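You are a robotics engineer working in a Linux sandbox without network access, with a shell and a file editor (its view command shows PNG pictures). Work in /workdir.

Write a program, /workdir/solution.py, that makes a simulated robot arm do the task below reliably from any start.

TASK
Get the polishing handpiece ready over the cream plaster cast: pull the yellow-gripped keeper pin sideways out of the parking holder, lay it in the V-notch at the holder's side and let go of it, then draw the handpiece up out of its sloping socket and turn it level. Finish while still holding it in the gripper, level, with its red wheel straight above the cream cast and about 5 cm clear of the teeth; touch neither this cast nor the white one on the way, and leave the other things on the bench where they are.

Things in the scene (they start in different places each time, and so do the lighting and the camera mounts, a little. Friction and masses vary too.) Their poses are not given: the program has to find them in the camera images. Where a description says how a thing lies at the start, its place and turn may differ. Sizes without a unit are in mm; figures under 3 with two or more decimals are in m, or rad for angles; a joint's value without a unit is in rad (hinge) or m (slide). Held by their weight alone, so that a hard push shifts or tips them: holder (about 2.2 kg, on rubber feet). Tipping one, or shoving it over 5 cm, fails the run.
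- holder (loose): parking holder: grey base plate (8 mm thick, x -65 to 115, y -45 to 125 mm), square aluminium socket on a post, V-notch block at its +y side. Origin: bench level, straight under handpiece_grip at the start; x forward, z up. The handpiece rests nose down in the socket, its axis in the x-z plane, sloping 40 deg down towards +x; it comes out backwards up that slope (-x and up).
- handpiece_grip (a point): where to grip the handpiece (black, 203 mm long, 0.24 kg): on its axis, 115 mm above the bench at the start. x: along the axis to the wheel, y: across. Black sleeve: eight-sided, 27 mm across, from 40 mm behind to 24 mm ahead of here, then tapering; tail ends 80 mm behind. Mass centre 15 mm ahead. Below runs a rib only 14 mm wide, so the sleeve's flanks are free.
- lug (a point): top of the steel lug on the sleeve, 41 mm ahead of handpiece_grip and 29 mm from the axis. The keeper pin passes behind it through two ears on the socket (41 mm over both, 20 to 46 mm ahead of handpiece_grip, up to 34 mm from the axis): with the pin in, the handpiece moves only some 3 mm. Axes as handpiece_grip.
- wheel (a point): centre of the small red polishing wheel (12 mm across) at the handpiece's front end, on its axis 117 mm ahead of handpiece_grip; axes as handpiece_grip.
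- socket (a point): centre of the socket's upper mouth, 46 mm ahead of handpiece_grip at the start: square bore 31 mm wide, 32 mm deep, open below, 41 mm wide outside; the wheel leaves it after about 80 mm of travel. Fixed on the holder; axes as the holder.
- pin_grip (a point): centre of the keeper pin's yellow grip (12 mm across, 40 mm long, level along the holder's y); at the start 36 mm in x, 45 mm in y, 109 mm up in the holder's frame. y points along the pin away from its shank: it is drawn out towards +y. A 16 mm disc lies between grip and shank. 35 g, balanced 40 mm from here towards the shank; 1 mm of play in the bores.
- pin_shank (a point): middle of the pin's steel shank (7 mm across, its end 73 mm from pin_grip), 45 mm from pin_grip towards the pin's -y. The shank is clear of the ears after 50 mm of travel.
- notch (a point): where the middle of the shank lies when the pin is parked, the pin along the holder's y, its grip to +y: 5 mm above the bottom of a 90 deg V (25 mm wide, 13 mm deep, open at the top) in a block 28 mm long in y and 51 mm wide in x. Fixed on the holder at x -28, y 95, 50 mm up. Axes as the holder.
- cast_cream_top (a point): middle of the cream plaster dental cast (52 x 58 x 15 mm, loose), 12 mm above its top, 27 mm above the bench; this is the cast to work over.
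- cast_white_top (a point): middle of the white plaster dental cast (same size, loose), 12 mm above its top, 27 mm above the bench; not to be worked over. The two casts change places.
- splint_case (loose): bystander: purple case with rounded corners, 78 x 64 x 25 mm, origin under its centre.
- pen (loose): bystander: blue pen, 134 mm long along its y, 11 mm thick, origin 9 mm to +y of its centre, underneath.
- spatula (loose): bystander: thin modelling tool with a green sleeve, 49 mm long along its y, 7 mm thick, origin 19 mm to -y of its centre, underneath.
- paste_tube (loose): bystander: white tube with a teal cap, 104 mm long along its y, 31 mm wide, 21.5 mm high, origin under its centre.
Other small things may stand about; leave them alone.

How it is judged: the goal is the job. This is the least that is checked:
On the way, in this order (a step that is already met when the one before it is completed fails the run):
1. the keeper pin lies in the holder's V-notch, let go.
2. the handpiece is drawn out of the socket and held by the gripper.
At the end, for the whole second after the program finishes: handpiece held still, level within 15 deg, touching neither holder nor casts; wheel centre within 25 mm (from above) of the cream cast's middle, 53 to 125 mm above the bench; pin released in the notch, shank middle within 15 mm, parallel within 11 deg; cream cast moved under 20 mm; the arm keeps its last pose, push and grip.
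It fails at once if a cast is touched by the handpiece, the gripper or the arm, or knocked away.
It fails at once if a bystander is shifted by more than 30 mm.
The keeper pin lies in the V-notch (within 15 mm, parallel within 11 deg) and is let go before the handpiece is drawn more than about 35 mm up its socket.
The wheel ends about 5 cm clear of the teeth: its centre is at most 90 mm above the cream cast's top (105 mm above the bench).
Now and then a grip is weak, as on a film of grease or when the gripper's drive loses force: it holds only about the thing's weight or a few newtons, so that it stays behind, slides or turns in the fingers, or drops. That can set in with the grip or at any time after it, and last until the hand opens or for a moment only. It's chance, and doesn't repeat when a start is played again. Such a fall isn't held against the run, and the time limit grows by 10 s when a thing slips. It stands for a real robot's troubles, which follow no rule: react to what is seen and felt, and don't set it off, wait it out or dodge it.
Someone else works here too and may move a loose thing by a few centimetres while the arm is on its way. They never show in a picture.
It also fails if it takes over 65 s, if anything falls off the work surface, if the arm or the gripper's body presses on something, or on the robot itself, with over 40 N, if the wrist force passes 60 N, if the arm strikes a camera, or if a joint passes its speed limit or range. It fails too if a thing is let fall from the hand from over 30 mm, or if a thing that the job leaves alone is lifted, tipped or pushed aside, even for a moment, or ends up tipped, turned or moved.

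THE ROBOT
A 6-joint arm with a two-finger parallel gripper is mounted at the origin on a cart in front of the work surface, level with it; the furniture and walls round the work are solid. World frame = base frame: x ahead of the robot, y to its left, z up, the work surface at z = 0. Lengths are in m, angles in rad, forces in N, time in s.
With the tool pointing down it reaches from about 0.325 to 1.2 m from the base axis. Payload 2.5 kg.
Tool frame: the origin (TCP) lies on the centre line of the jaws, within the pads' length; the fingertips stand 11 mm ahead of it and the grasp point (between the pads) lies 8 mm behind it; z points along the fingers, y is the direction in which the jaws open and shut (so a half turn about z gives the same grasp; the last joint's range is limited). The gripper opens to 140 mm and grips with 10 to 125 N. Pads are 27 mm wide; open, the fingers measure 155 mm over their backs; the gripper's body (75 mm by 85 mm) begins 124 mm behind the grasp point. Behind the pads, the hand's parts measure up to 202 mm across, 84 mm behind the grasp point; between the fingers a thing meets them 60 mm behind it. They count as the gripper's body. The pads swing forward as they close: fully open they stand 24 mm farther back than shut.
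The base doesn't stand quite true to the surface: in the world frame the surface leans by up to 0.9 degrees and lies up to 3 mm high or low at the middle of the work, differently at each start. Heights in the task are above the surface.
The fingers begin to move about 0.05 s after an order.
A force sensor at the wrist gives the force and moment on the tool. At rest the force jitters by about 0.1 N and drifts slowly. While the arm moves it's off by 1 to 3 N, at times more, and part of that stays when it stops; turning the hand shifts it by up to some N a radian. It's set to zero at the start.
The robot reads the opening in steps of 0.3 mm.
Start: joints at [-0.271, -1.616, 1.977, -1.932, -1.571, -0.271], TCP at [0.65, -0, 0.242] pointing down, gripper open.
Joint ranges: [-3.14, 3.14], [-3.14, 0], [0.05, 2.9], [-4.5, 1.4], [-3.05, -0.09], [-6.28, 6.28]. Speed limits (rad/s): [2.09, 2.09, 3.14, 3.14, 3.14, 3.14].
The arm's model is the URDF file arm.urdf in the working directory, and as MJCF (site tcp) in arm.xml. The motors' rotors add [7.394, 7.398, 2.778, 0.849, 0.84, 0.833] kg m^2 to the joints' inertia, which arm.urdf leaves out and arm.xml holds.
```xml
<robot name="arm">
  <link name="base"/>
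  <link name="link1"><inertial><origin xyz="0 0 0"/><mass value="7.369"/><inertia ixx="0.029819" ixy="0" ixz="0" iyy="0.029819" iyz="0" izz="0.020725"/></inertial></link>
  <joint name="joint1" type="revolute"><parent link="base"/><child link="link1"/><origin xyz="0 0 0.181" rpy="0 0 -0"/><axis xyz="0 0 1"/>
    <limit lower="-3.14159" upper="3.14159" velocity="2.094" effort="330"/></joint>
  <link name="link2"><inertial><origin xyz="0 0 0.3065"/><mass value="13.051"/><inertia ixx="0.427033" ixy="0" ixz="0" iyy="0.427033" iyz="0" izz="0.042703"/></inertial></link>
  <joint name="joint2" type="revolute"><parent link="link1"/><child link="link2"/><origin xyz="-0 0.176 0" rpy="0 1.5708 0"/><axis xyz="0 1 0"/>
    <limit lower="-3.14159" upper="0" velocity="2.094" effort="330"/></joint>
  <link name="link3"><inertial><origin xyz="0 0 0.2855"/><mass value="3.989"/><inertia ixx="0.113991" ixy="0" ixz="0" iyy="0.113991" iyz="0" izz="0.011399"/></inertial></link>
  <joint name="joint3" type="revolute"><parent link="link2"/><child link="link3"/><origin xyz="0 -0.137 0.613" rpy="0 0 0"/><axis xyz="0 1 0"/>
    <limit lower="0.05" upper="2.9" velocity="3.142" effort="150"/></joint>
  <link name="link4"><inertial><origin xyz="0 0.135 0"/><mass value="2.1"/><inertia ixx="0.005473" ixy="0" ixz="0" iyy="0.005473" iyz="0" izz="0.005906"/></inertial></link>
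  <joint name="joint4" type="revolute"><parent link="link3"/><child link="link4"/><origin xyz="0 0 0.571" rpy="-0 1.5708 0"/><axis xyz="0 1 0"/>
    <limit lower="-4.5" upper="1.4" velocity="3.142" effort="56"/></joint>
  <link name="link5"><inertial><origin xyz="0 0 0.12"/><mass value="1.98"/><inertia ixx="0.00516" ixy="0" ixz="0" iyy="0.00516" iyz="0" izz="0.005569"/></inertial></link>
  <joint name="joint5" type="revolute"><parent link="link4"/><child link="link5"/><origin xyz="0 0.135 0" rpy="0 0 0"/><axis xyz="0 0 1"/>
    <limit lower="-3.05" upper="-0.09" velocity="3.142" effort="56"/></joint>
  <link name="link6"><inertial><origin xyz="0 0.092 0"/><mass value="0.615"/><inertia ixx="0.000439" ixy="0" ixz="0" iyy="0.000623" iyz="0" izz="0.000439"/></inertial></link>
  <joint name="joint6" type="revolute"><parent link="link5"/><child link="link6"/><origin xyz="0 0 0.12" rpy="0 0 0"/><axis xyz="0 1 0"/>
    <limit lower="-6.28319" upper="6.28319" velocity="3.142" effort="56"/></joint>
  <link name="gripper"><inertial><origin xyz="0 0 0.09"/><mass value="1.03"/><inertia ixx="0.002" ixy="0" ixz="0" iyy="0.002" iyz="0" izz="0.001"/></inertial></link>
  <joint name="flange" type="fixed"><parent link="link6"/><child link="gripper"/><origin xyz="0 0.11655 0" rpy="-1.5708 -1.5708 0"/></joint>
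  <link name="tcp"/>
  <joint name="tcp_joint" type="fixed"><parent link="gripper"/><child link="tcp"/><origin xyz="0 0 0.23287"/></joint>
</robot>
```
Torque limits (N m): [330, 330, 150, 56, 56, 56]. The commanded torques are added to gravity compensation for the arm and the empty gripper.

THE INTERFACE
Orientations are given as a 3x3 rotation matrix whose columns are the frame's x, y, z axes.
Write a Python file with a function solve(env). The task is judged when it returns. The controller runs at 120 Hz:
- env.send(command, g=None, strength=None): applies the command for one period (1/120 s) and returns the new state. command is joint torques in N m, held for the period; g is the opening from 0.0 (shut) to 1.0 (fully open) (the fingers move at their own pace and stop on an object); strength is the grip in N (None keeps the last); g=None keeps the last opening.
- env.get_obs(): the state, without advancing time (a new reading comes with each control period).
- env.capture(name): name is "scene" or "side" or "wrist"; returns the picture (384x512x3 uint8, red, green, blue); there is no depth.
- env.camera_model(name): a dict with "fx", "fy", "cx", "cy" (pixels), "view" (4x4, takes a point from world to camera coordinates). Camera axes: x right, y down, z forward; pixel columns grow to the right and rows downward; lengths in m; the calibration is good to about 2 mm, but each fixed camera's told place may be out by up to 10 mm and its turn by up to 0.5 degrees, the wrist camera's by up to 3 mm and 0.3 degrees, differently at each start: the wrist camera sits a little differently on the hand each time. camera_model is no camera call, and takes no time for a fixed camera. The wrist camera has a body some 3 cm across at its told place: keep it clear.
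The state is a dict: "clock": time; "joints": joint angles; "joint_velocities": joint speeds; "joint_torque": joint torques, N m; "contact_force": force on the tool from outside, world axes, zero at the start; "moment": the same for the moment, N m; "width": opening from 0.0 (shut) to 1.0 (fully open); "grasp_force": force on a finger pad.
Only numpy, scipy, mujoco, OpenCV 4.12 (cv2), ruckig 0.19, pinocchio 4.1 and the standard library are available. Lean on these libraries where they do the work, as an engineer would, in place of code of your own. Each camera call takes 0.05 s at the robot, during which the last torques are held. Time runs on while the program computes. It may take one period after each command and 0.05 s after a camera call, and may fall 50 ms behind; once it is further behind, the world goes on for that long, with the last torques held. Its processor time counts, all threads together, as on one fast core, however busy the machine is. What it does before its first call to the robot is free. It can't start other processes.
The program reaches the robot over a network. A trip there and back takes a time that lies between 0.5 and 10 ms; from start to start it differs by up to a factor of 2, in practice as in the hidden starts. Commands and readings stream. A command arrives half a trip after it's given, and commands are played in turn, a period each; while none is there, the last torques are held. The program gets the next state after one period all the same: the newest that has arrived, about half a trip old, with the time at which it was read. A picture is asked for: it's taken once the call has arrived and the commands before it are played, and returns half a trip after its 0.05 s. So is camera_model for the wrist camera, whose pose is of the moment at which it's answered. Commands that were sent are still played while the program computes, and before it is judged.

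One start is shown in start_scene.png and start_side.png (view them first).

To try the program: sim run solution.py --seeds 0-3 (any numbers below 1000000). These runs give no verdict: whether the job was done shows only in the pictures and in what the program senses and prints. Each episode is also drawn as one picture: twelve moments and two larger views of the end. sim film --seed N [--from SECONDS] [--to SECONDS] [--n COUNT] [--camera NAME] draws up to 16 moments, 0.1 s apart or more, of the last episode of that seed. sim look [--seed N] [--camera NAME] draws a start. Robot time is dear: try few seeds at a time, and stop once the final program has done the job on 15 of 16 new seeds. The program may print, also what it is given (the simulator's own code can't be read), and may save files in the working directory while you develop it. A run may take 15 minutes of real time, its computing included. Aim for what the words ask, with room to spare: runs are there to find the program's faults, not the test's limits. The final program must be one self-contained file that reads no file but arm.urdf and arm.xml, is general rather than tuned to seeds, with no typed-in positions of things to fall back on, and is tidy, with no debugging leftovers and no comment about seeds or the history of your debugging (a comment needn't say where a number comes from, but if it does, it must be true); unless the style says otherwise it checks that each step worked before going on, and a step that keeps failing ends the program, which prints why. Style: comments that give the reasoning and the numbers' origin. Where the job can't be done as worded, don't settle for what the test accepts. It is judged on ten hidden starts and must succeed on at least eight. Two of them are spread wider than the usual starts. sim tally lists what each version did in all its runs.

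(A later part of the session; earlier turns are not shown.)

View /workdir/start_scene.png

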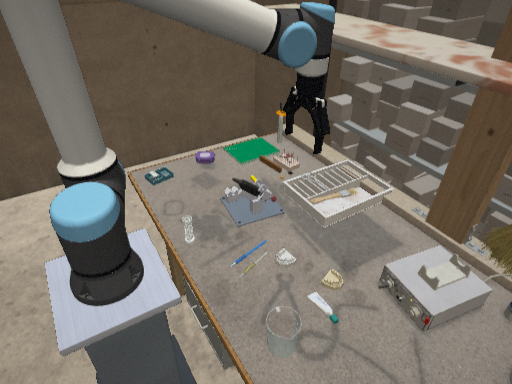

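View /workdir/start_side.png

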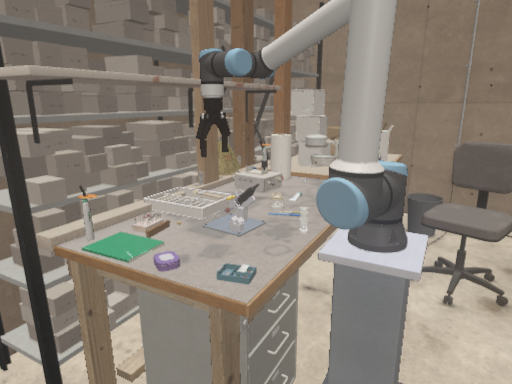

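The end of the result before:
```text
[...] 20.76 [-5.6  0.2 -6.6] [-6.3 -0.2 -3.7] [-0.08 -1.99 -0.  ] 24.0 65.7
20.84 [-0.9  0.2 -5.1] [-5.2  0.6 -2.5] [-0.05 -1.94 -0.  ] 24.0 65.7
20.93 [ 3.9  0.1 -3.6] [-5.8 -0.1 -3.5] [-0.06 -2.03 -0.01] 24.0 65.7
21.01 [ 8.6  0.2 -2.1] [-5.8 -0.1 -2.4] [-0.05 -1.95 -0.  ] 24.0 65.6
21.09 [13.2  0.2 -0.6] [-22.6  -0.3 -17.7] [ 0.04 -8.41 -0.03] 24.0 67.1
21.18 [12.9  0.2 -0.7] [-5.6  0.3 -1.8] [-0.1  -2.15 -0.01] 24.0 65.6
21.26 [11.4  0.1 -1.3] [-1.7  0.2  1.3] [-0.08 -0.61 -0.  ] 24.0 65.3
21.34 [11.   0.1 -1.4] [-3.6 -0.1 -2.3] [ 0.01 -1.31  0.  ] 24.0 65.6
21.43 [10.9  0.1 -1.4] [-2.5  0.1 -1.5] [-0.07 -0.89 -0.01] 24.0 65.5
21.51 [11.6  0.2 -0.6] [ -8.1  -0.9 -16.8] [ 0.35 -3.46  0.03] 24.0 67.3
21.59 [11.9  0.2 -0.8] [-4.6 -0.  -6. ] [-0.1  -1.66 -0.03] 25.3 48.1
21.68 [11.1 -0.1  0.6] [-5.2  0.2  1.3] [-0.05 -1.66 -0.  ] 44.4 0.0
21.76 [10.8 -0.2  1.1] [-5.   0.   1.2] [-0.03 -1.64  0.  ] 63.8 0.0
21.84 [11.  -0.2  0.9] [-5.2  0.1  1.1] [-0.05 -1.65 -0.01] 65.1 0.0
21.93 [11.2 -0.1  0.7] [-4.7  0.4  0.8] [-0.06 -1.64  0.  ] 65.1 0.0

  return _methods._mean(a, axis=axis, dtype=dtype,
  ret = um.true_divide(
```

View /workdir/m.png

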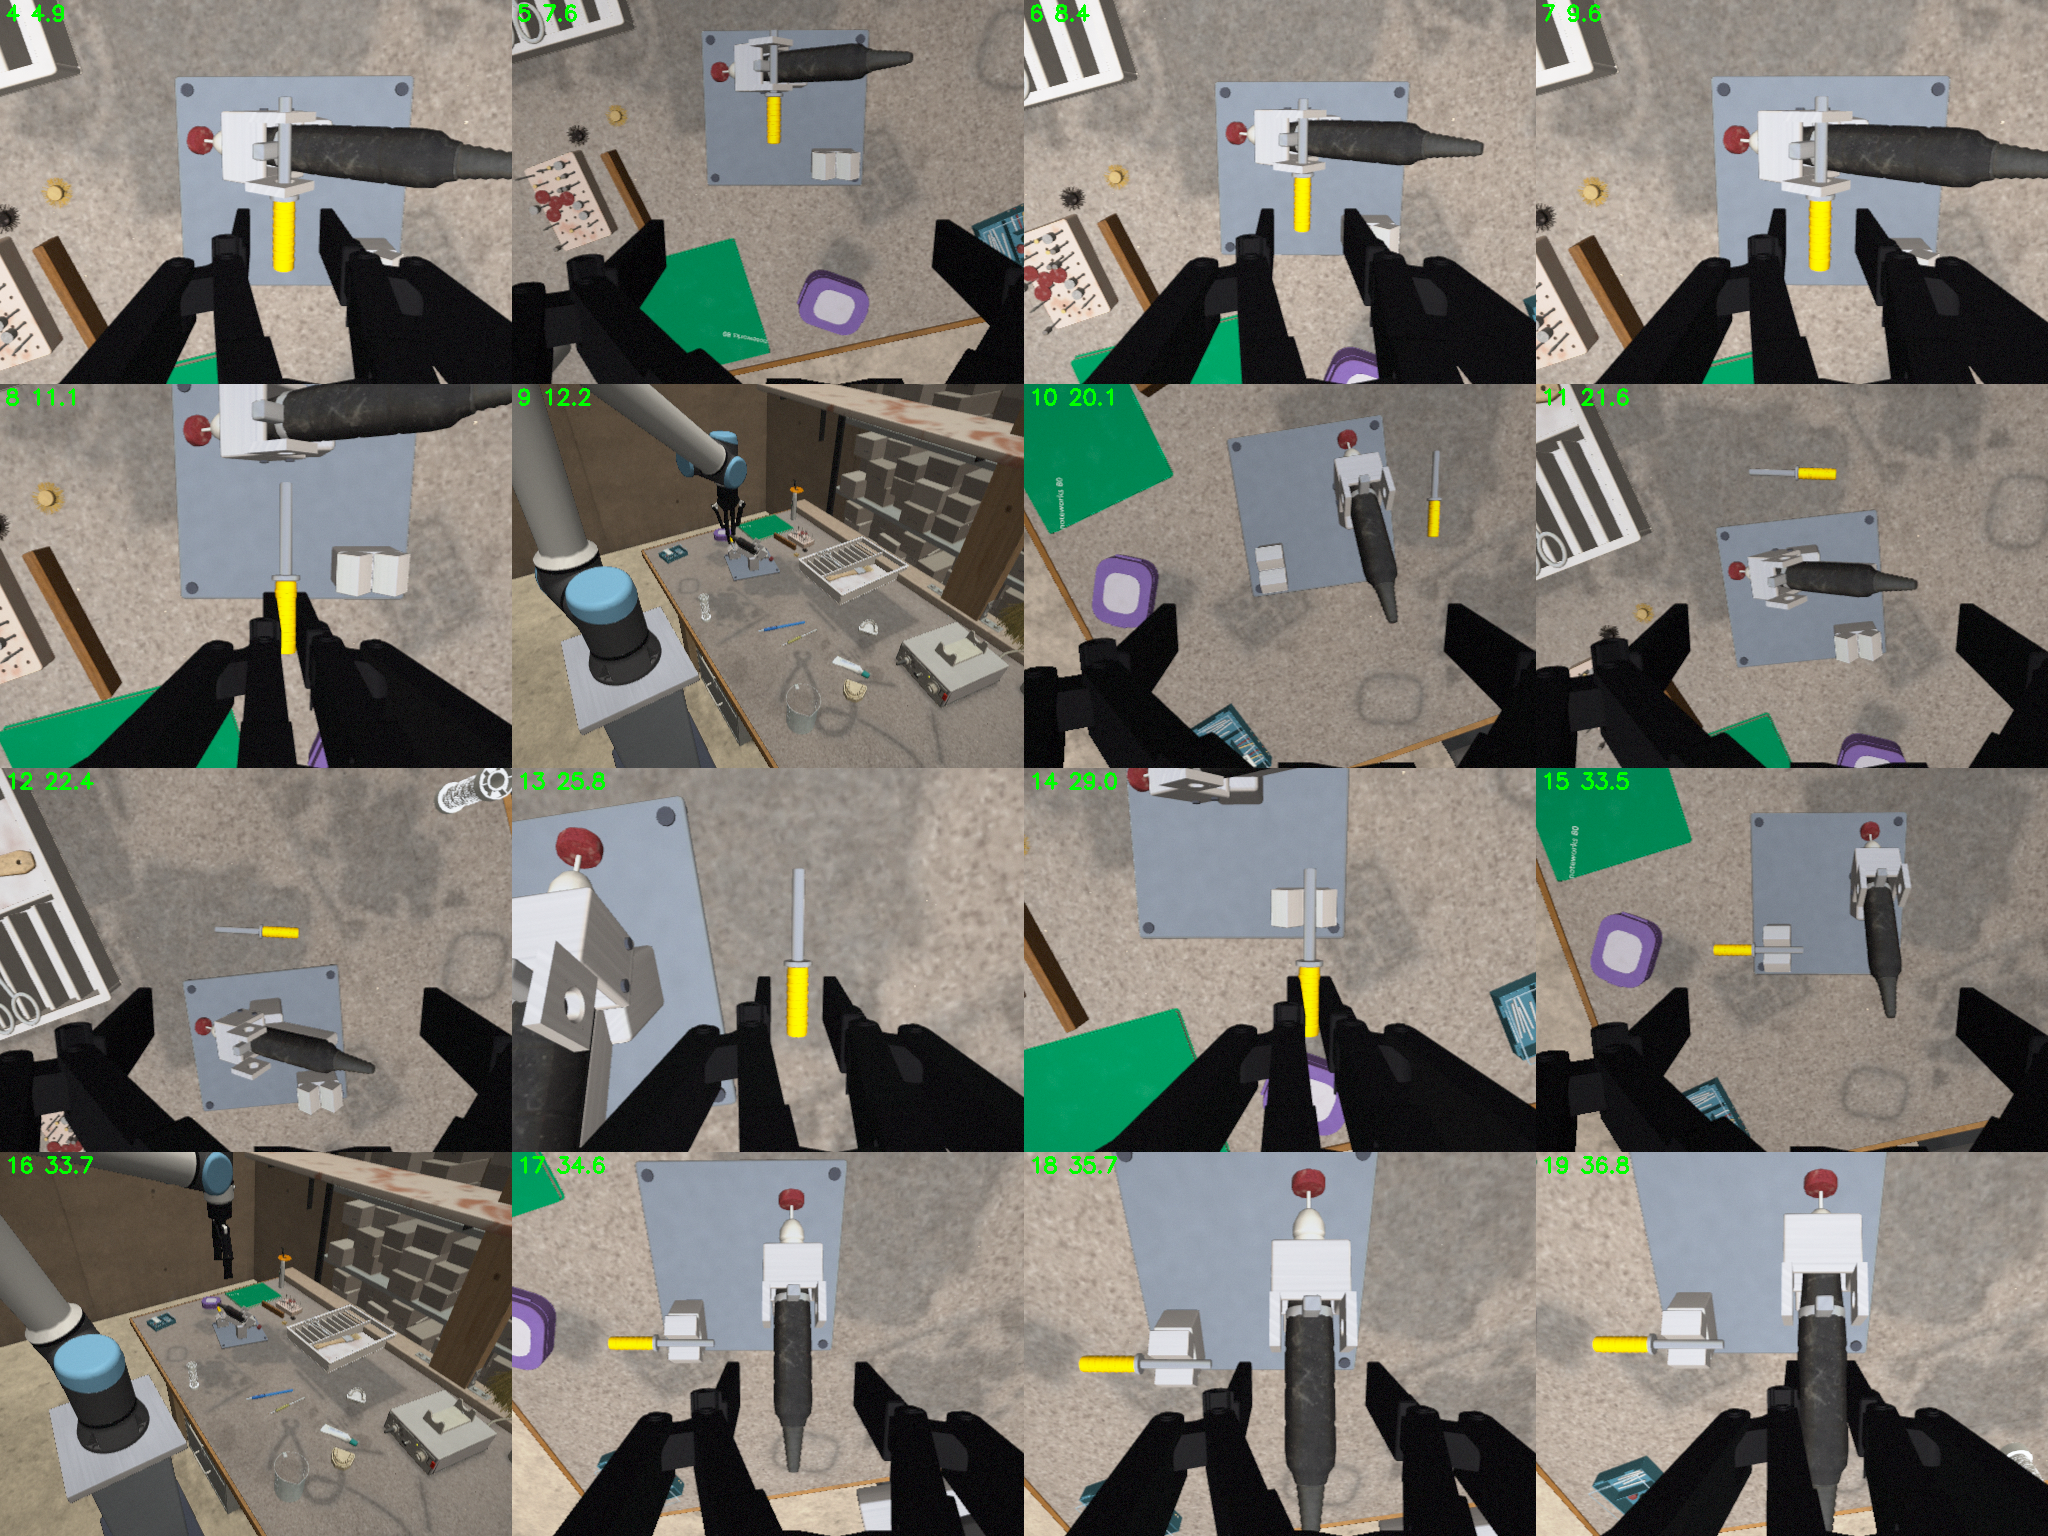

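```bash
cd /workdir; python dev/lg.py dev/data/r218198164.pkl '[(11.1,12.3)]' 3;  python dev/lg.py dev/data/r218261514.pkl '[(6.9,7.9)]' 3
```

```text
11.11 [0. 0. 0.] [0. 0. 0.] [0. 0. 0.] 10.4 24.4
11.13 [-0. -0. -0.] [-0.   0.3  0.1] [-0.04 -0.01 -0.  ] 10.4 24.4
11.21 [-0. -0. -0.] [ 0.1 -0.1 -0.2] [0.02 0.03 0.01] 10.4 24.4
11.23 [-0.   0.1  0.1] [ 0.4 -0.6 -0. ] [ 0.11  0.08 -0.01] 10.4 24.4
11.26 [-0.3  0.5  0.4] [ 0.5 -1.4 -0.6] [0.19 0.1  0.01] 10.4 24.4
11.28 [-0.8  1.5  1.1] [ 1.2 -2.5 -0.9] [0.25 0.15 0.  ] 10.4 24.4
11.31 [-1.8  3.2  2.2] [ 1.3 -2.5 -0.6] [ 0.26  0.15 -0.01] 10.4 24.4
11.33 [-3.1  5.7  3.9] [ 1.1 -2.1 -0.9] [0.27 0.16 0.01] 10.4 24.4
11.36 [-4.8  8.8  6. ] [ 0.9 -2.5 -1.3] [ 0.26  0.13 -0.  ] 10.4 24.4
11.38 [-7.  12.7  8.7] [ 1.5 -1.7 -1.2] [0.3  0.16 0.01] 10.4 24.4
11.41 [-9.5 17.3 11.8] [ 0.7 -1.3 -1.4] [0.24 0.12 0.  ] 10.4 24.4
11.43 [-12.4  22.5  15.3] [ 0.7 -0.2 -0.1] [0.11 0.07 0.01] 10.4 24.4
11.46 [-15.5  28.2  19.1] [-0.4  0.2  0.9] [0.06 0.04 0.01] 10.4 24.4
11.48 [-18.6  33.9  23. ] [-0.6  1.6  0.9] [-0.04 -0.04  0.01] 10.4 24.4
11.51 [-21.7  39.6  26.8] [-0.7  1.9  1.3] [-0.14 -0.09  0.01] 10.4 24.4
11.53 [-24.7  45.   30.5] [-1.8  1.6  1.4] [-0.24 -0.13  0.  ] 10.4 24.4
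11.56 [-27.4  49.9  33.9] [-1.7  1.6  1.3] [-0.29 -0.16 -0.  ] 10.4 24.4
11.58 [-29.7  54.1  36.7] [-2.1  2.8  0.7] [-0.39 -0.08  0.02] 10.4 24.5
11.61 [-31.6  57.6  39.1] [-2.1  2.3  1.5] [-0.33 -0.18  0.  ] 10.4 24.4
11.63 [-33.2  60.3  40.9] [-1.   2.2  1.4] [-0.35 -0.19  0.01] 10.4 24.4
11.66 [-34.3  62.3  42.3] [-1.4  1.5  2.5] [-0.3  -0.17  0.01] 10.4 24.4
11.68 [-35.   63.5  43.2] [-1.3  1.9  1.4] [-0.31 -0.15 -0.  ] 10.4 24.4
11.71 [-35.4  64.1  43.6] [-0.6  1.1  1.4] [-0.23 -0.09 -0.01] 10.4 24.4
11.73 [-35.5  64.3  43.7] [-0.3  0.6  0.6] [-0.13 -0.05  0.  ] 10.4 24.4
11.76 [-35.6  64.2  43.6] [-0.2  0.3  0.4] [-0.07 -0.02  0.01] 10.4 24.4
11.78 [-35.5  64.1  43.5] [-0.1 -0.3 -0.3] [ 0.   -0.03  0.  ] 10.4 24.4
11.81 [-35.5  64.   43.5] [ 0.  -0.6  0.1] [-0.03  0.01  0.01] 10.4 24.4
11.83 [-35.5  64.   43.5] [-0.  -0.1  0.2] [-0.03 -0.01  0.01] 10.4 24.4
11.86 [-35.5  64.   43.4] [ 0.   0.  -0.3] [-0.02 -0.01 -0.  ] 10.4 24.4
11.88 [-35.5  64.   43.5] [ 0.   0.3 -0.8] [-0.06 -0.01  0.01] 10.4 24.4
11.91 [-35.5  64.   43.9] [-0.2 -0.1 -0.9] [-0.03 -0.01  0.  ] 10.4 24.4
11.93 [-35.4  64.   44.6] [ 0.1 -0.1  0. ] [ 0.02  0.   -0.  ] 10.4 24.5
11.96 [-35.4  64.   45.4] [ 0.1 -0.1 -1.5] [ 0.17  0.07 -0.03] 10.4 24.5
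11.98 [-35.4  63.9  46.1] [-0.1 -0.  -3.1] [0.   0.11 0.01] 10.4 24.7
12.01 [-35.5  63.8  46.7] [-0.5  0.2 -4.5] [-0.11  0.21  0.02] 10.4 24.8
12.03 [-35.6  63.7  47.4] [-1.2  0.8 -6.4] [-0.25  0.21  0.06] 10.4 24.9
12.06 [-35.6  63.7  47.7] [ 0.1  1.1 -3.9] [-0.37  0.46  0.07] 10.4 24.9
12.08 [-35.6  63.6  47.6] [-0.1  0.8 -6. ] [-0.38  0.42  0.07] 10.4 24.9
12.11 [-35.6  63.6  47.5] [-0.4  0.6 -6. ] [-0.25  0.28  0.04] 10.4 24.9
12.13 [-35.6  63.6  47.5] [-0.   0.4 -5.8] [-0.22  0.36  0.04] 10.4 24.9
12.16 [-35.6  63.6  47.5] [-0.3  0.6 -5.9] [-0.22  0.29  0.03] 10.4 24.9
12.18 [-35.6  63.7  47.6] [-0.3  0.4 -5.9] [-0.16  0.29  0.03] 10.4 24.9
12.21 [-35.6  63.7  47.6] [-0.7  0.2 -6.2] [-0.12  0.22  0.01] 10.4 24.9
12.28 [-35.6  63.5  47.5] [ 0.1  1.2 -5.8] [-0.45  0.45  0.08] 10.4 24.9

6.91 [0. 0. 0.] [0. 0. 0.] [0. 0. 0.] 10.7 21.3
6.93 [ 0.  -0.1 -0.1] [ 0.6 -0.2 -0.5] [ 0.07  0.07 -0.01] 10.7 21.3
6.96 [ 0.1 -0.2 -0.1] [ 0.5 -0.3 -0.5] [0.04 0.05 0.01] 10.7 21.3
6.98 [ 0.1 -0.2 -0.2] [ 0.5 -0.3 -0.6] [ 0.08  0.07 -0.  ] 10.7 21.3
7.01 [ 0.1 -0.2 -0.2] [ 0.8 -0.1 -0.4] [ 0.05  0.08 -0.  ] 10.7 21.3
7.03 [ 0.1 -0.2 -0.1] [ 0.5  0.1 -1.1] [ 0.04  0.09 -0.  ] 10.7 21.3
7.06 [ 0.1 -0.2  0.1] [ 0.8 -0.1 -1.7] [0.05 0.08 0.  ] 10.7 21.3
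7.08 [ 0.1 -0.2  0.8] [ 0.8 -0.  -0.8] [ 0.05  0.06 -0.  ] 10.7 21.3
7.11 [ 0.2 -0.1  1.6] [ 0.8 -0.1 -0.5] [0.04 0.07 0.01] 10.7 21.3
7.13 [ 0.2 -0.1  2.4] [ 0.8 -0.2 -0.7] [ 0.04  0.06 -0.  ] 10.7 21.3
7.16 [ 0.2 -0.1  3.2] [ 0.6 -0.2 -0.9] [0.07 0.05 0.  ] 10.7 21.3
7.18 [ 0.2 -0.1  3.9] [ 0.3 -0.1 -0.5] [0.03 0.07 0.  ] 10.7 21.3
7.21 [ 0.2 -0.1  4.7] [ 0.7 -0.1 -0.5] [ 0.05  0.07 -0.  ] 10.7 21.3
7.23 [ 0.2 -0.1  5.4] [ 0.7  0.  -0.4] [ 0.03  0.03 -0.  ] 10.7 21.3
7.26 [ 0.1 -0.1  6.2] [ 0.9 -0.2 -0.4] [ 0.05  0.08 -0.  ] 10.7 21.3
7.28 [ 0.1 -0.1  7. ] [ 0.5  0.  -0.4] [0.03 0.06 0.01] 10.7 21.3
7.31 [ 0.1 -0.1  7.7] [ 0.5 -0.2 -0.8] [ 0.04  0.04 -0.  ] 10.7 21.3
7.33 [ 0.1 -0.1  8.5] [ 0.4 -0.2 -0.2] [0.03 0.07 0.01] 10.7 21.3
7.36 [ 0.1 -0.1  9.2] [ 0.6 -0.3 -0.7] [0.04 0.08 0.  ] 10.7 21.3
7.38 [ 0.1 -0.1  9.9] [ 0.5 -0.5 -0.9] [0.07 0.06 0.  ] 10.7 21.3
7.41 [ 0.1 -0.1 10.7] [ 0.8 -0.1 -0.4] [ 0.03  0.06 -0.  ] 10.7 21.3
7.43 [ 0.1 -0.1 11.5] [ 0.7  0.1 -0.4] [0.04 0.08 0.  ] 10.7 21.3
7.46 [ 0.2 -0.1 12.2] [ 0.7 -0.1 -0.6] [ 0.05  0.07 -0.  ] 10.7 21.3
7.48 [ 0.2 -0.1 13. ] [ 0.3  0.  -0.5] [0.05 0.06 0.01] 10.7 21.3
7.51 [ 0.2 -0.1 13.7] [ 0.3 -0.3 -0.5] [0.04 0.04 0.01] 10.7 21.3
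7.53 [ 0.1 -0.1 14.5] [ 0.5  1.1 -2.1] [-0.34  0.13  0.04] 10.7 21.5
7.56 [ 0.1 -0.  15.2] [ 0.7  2.1 -5. ] [-0.64  0.22  0.08] 10.7 21.8
7.58 [ 0.1 -0.1 15.7] [ 0.8  2.1 -6.9] [-0.79  0.41  0.08] 10.7 22.0
7.61 [ 0.1 -0.2 15.6] [ 1.9  2.7 -7.7] [-1.11  0.78  0.14] 10.7 22.0
7.63 [ 0.1 -0.2 15.6] [ 0.7  2.4 -6.2] [-1.05  0.38  0.11] 10.7 22.0
7.66 [ 0.1 -0.2 15.5] [ 0.2  1.2 -3.9] [-0.63  0.09  0.08] 11.3 8.8
7.68 [ 0.1 -0.2 15.5] [ 0.3 -0.4 -0.8] [0.04 0.07 0.01] 16.5 0.0
7.71 [ 0.1 -0.2 15.6] [ 0.4 -0.3 -0.6] [ 0.05  0.06 -0.01] 22.7 0.0
7.73 [ 0.1 -0.2 15.7] [ 0.3 -0.2 -0.5] [0.04 0.04 0.01] 28.8 0.0
7.76 [ 0.1 -0.2 15.7] [ 0.5 -0.2 -0.3] [0.05 0.09 0.  ] 33.7 0.0
7.78 [ 0.1 -0.1 15.8] [ 0.7 -0.  -0.6] [ 0.04  0.07 -0.  ] 34.7 0.0
7.81 [ 0.1 -0.2 15.8] [ 0.6 -0.3 -0.7] [ 0.05  0.09 -0.  ] 35.0 0.0
7.83 [ 0.1 -0.1 15.8] [ 0.4 -0.4 -0.6] [ 0.05  0.08 -0.01] 35.0 0.0
7.86 [ 0.2 -0.1 15.9] [ 0.5 -0.8 -0.7] [0.09 0.08 0.  ] 35.0 0.0
7.88 [ 0.2 -0.1 15.9] [ 0.6 -0.3 -0.6] [ 0.05  0.07 -0.01] 35.0 0.0
```

```bash
cd /workdir; python - <<'E'
from dev.ed import edit
edit([
("        self.gripped_gap = 0.0\n","        self.gripped_gap = 0.0\n        self.felt_slip = False  # at any time since the jaws last closed\n"),
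('''- self.force)

    def track''','''- self.force)
        self.felt_slip |= self.slipping()

    def track'''),
("        self.gripped_gap = self.gap\n","        self.gripped_gap, self.felt_slip = self.gap, False\n"),
('''            # A pin straight from the ears is level.''','''        self.lay_down(0.03''','''            # A pin straight from the ears in a sound grip is level. Any other may droop a little,
            # so it comes down from higher up.
            level = not arm.felt_slip and arm.p[2] < self.over_notch(centre, 0.07)[0][2]
            if arm.move(*self.over_notch(centre, 0.015 if level else 0.05), until=watch) and self.seat_pin(centre):
                self.last_held = arm.p
                arm.let_go(gap)
                return
            view = None
'''),
('''    def place_pin(self''','''    def seat_pin(self, held):
        """Lower the pin into the V, which levels a small droop; whether it is felt to rest there."""
        arm, seat = self.arm, self.over_notch(held, 0)[0]
        arm.hold(0.1)
        free = arm.force[2]
        if arm.p[2] > seat[2] + 0.02 and not arm.move(seat + 0.012 * Z, speed=0.08, limit=10):
            return False
        arm.move(seat - 0.001 * Z, speed=0.03, limit=10)
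        if arm.force[2] - free < 2 and not arm.slipping():  # a slipping pin gives no push back
            return not arm.move(seat - 0.005 * Z, speed=0.015, limit=2)
        return arm.p[2] < seat[2] + 0.008

    def place_pin(self'''),
("# a slip felt on the way calls for one more look","# a slip or a missed seat calls for one more look"),
("def free_strip(view, near, behind, ahead, lean):","def free_strip(view, near, behind, ahead, lean, allowed):"),
('''with bare bench from `behind` to `ahead`."""''','''with bare bench from `behind` to `ahead`.
    `allowed` says which of some places may be used."""'''),
("    spots = spots[np.linalg.norm(spots - flat(near), axis=1) < 0.32]","    spots = spots[(np.linalg.norm(spots - flat(near), axis=1) < 0.32) & allowed(spots)]"),
("room[cells[..., 1], cells[..., 0]].min(1), 0.06)","room[cells[..., 1], cells[..., 0]].min(1), 0.07)"),
('''        spot, heading = free_strip(self.survey.look_fixed(), arm.p, behind, ahead, lean)
''','''        # The knuckles, some 65 mm to either side, must clear the holder when it is picked up again.
        spot, heading = free_strip(self.survey.look_fixed(), arm.p, behind, ahead, lean,
                                   lambda spots: box_distance(self.survey.local(spots), TALL_PARTS) > 0.085)
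'''),
('''        self.wheel = self.wheel_in_hand(view)

''','''        self.wheel = (view.on_plane(wheel.centre, wheel_place, view.R[:, 2]) - arm.p) @ arm.R

'''),
('''        depth = view.lens[0] * self.wheel_size / wheel.pixels[:, 0].std()
        return (view.centre + depth * view.ray(wheel.centre) - self.arm.p) @ self.arm.R
''','''        # That is good to 5 mm only (measured). A turn of 2 degrees or a slide of 2 mm moves the wheel
        # by 3 rows, so while it keeps its row, the distance known from before is the better one.
        arm = self.arm
        before = arm.p + arm.R @ self.wheel
        kept_row = abs(view.project(before)[1] - wheel.centre[1]) < 3
        scale = wheel.pixels[:, 0].std() / self.wheel_size
        if kept_row and abs(scale / view.scale(before) - 1) < 0.04:
            scale = view.scale(before)
        return (view.centre + view.lens[0] / scale * view.ray(wheel.centre) - arm.p) @ arm.R
'''),
("        self.pivot = self.wheel = self.wheel_size = None","        self.pivot = self.wheel = self.wheel_size = None"+""),
("the wheel, and the wheel's diameter as the wrist camera sees it.","the wheel, and a measure of the wheel's width as the wrist camera sees it."),
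])
E
cat > dev/patch.py <<'E'
# fault injection: corrupt the estimates, as if holder and cast had been moved
_n={}
def once(k):
    _n[k]=_n.get(k,0)+1; return _n[k]==1
_ap=Job.approach
def _a(self,place,ahead,lean,gap):
    if once(('a',lean)): self.survey.x[[0,1,5]]+=[.025,-.025,.1] if lean==0 else [-.02,.03,-.1]
    return _ap(self,place,ahead,lean,gap)
Job.approach=_a
_pp=Job.place_pin
def _p(self,*a):
    if once('p'): self.survey.x[[0,1]]+=[.04,.015]
    return _pp(self,*a)
Job.place_pin=_p
_mc=Job.measure_cast
def _m(self):
    f=once('c')
    if f: self.cast=self.cast+[.03,.02,0]
    _mc(self)
    if f: self.cast=self.cast+[-.02,.025,0]
Job.measure_cast=_m
E
sim run dev/rec.py --seeds 30-31 | grep -v drawn
```

```text
seed 30: ran (29.41 s)
  peaks (forces smoothed over 0.04 s; joint_speed as a share of its limit): {'wrist_N': 5.26, 'joint_speed': 0.57}
  printed:
      1.3 s  holder at [0.509 0.126], turned 3 deg
      3.4 s  the holder has moved by 32 mm
      9.4 s  the holder has moved by 43 mm
     14.4 s  pin lies in the notch, +2 mm along it
     15.4 s  handpiece: the holder is not where it was
     16.6 s  the holder has moved by 37 mm
     16.6 s  pin lies in the notch, +3 mm along it
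     22.0 s  handpiece is clear and held
     28.0 s  wheel 1 mm from the cast's middle, 73 mm above the bench, handpiece +0 deg from level
     28.0 s  done
    /workdir/dev/data/r218450752.pkl
seed 31: ran (28.98 s)
  peaks (forces smoothed over 0.04 s; joint_speed as a share of its limit): {'wrist_N': 5.76, 'joint_speed': 0.62}
  printed:
      1.1 s  holder at [ 0.505 -0.073], turned -1 deg
      3.1 s  the holder has moved by 37 mm
      9.1 s  the holder has moved by 43 mm
     14.2 s  pin lies in the notch, +1 mm along it
     15.2 s  handpiece: the holder is not where it was
     16.4 s  the holder has moved by 36 mm
     16.4 s  pin lies in the notch, +1 mm along it
     21.8 s  handpiece is clear and held
     27.6 s  wheel 2 mm from the cast's middle, 73 mm above the bench, handpiece +0 deg from level
     27.6 s  done
    /workdir/dev/data/r218452644.pkl
2 run
```

```bash
cd /workdir; python - <<'E'
from dev.ed import edit
edit([
('    def travel(self','    def set_gap','''    def rise(self):
        """Go straight up until the hand is clear of the holder."""
        if self.p[2] < SAFE_HEIGHT - 0.02:
            self.move(flat(self.p) + SAFE_HEIGHT * Z)

'''),
("        self.arm.set_gap(STROKE)\n","        self.arm.rise()\n        self.arm.set_gap(STROKE)\n"),
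("self.arm.travel(","self.arm.move("),
("            arm.move(flat(arm.p) + SAFE_HEIGHT * Z)\n            arm.move(survey.world","            arm.rise()\n            arm.move(survey.world"),
])
E
cat > dev/patch.py <<'E'
import time
_st={'t':None,'done':False}
_mc=Job.measure_cast
def _m(self):
    if _st['t'] is None:
        _st['t']=self.arm.state['clock']+0.3; _st['g']=0.02705 if self.survey.x[1]>0.1 else 0.0274; print(_st)
    _mc(self)
Job.measure_cast=_m
def FAULT(rec,g,s):
    if _st['t'] and not _st['done'] and rec.o['clock']>_st['t']:
        if g>0.1: _st['done']=True
        elif rec.o['grasp_force']<0.05 and rec.o['clock']>_st['t']+.35: return g,s
        else: return _st['g']/0.14,s
    return g,s
E
sim run dev/rec.py --seeds 30-31 | grep -v drawn
```

```text
seed 30: ran (40.1 s)
  peaks (forces smoothed over 0.04 s; joint_speed as a share of its limit): {'wrist_N': 14.3, 'joint_speed': 0.7}
  printed:
      1.3 s  holder at [0.509 0.126], turned 3 deg
     10.7 s  pin lies in the notch, +1 mm along it
     15.9 s  handpiece is clear and held
    {'t': 16.2417, 'done': False, 'g': 0.02705}
     23.4 s  handpiece: it slipped and was laid down
     26.2 s  pin lies in the notch, +1 mm along it
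     29.9 s  handpiece lies loose, wheel at [ 0.294 -0.154  0.012], axis [-0.71  0.7  -0.02]
     34.9 s  handpiece is clear and held
     38.7 s  wheel 1 mm from the cast's middle, 73 mm above the bench, handpiece -0 deg from level
     38.7 s  done
    /workdir/dev/data/r218612176.pkl
seed 31: ran (33.2 s)
  peaks (forces smoothed over 0.04 s; joint_speed as a share of its limit): {'wrist_N': 12.92, 'joint_speed': 0.68}
  printed:
      1.1 s  holder at [ 0.505 -0.073], turned -1 deg
     10.4 s  pin lies in the notch, +1 mm along it
     15.7 s  handpiece is clear and held
    {'t': 16.0, 'done': False, 'g': 0.0274}
     18.6 s  handpiece: it fell
     19.8 s  pin lies in the notch, +1 mm along it
     23.1 s  handpiece lies loose, wheel at [ 0.284 -0.301  0.008], axis [-0.2   0.98 -0.01]
     28.2 s  handpiece is clear and held
     31.8 s  wheel 0 mm from the cast's middle, 73 mm above the bench, handpiece -0 deg from level
     31.8 s  done
    /workdir/dev/data/r218590866.pkl
2 run
```

```bash
cd /workdir; python dev/sheet.py dev/data/r218612176.pkl '[12,13,16,19]'; cp m.png m2.png; python dev/sheet.py dev/data/r218590866.pkl '[12,15,17,18]'; python -c "
import cv2,numpy as np; cv2.imwrite('m.png',np.vstack([cv2.imread('m2.png'),cv2.imread('m.png')]))"; sim film --seed 30 --from 16.5 --to 23.5 --n 12 --camera scene
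```

View /workdir/m.png

View /workdir/pics/part_3_30.png

```text
picture: /workdir/pics/part_3_30.png
```

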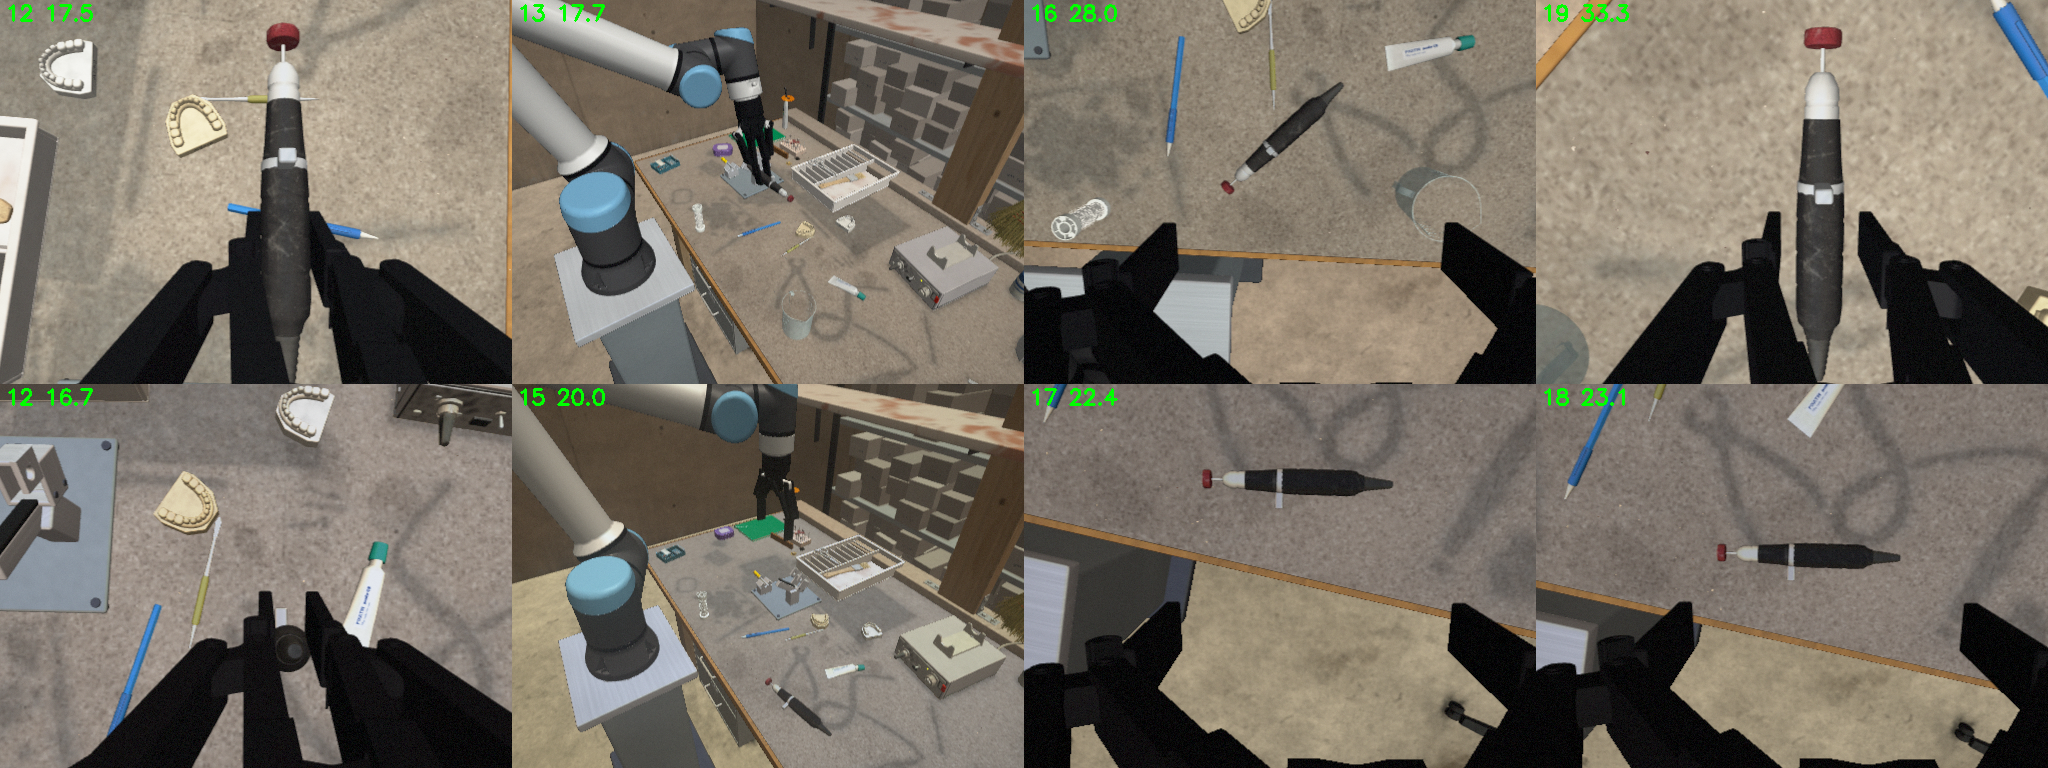

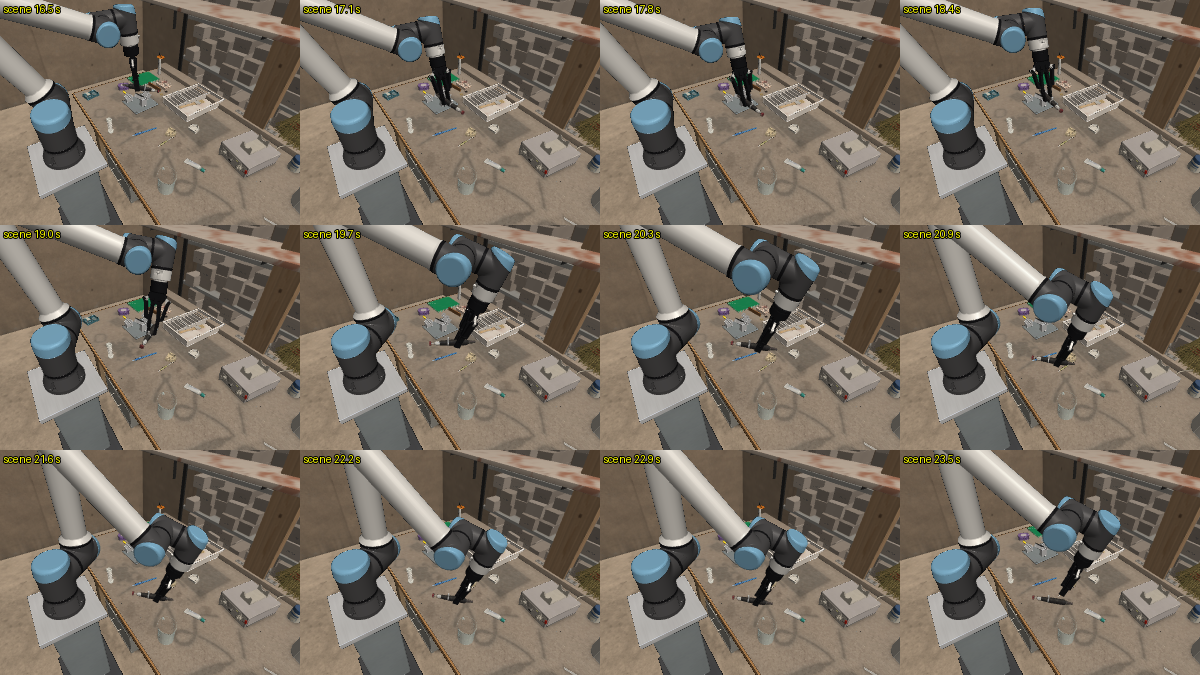

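```bash
cd /workdir; rm dev/patch.py; python - <<'E'
from dev.ed import edit
edit([
("droop = 0.06 if wheel is None else np.clip(-(self.arm.R @ wheel)[2], 0, 0.13)","# A wheel that is out of sight may be hanging straight down.\n        droop = 0.123 if wheel is None else np.clip(-(self.arm.R @ wheel)[2], 0, 0.13)"),
("self.lay_down(0.03, 0.11, 0.06, gap)","self.lay_down(0.03, 0.11, PIN_REACH, gap)"),
("above + (droop + 0.04) * Z, speed=0.15","above + (max(droop, 0.024) + 0.025) * Z, speed=0.15"),
("spot[2] + droop) * Z, speed=0.05","spot[2] + droop) * Z, speed=0.03"),
])
E
rm pics/look_*; for s in $(seq 40 69); do sim look --seed $s | cut -d' ' -f2; done > dev/l.txt; python - <<'E'
import cv2,numpy as np
ims=[cv2.imread(f.strip())[110:384,110:512] for f in open('dev/l.txt')]
cv2.imwrite('m.png',np.vstack([np.hstack(ims[i:i+5]) for i in range(0,30,5)]))
E
```

View /workdir/m.png

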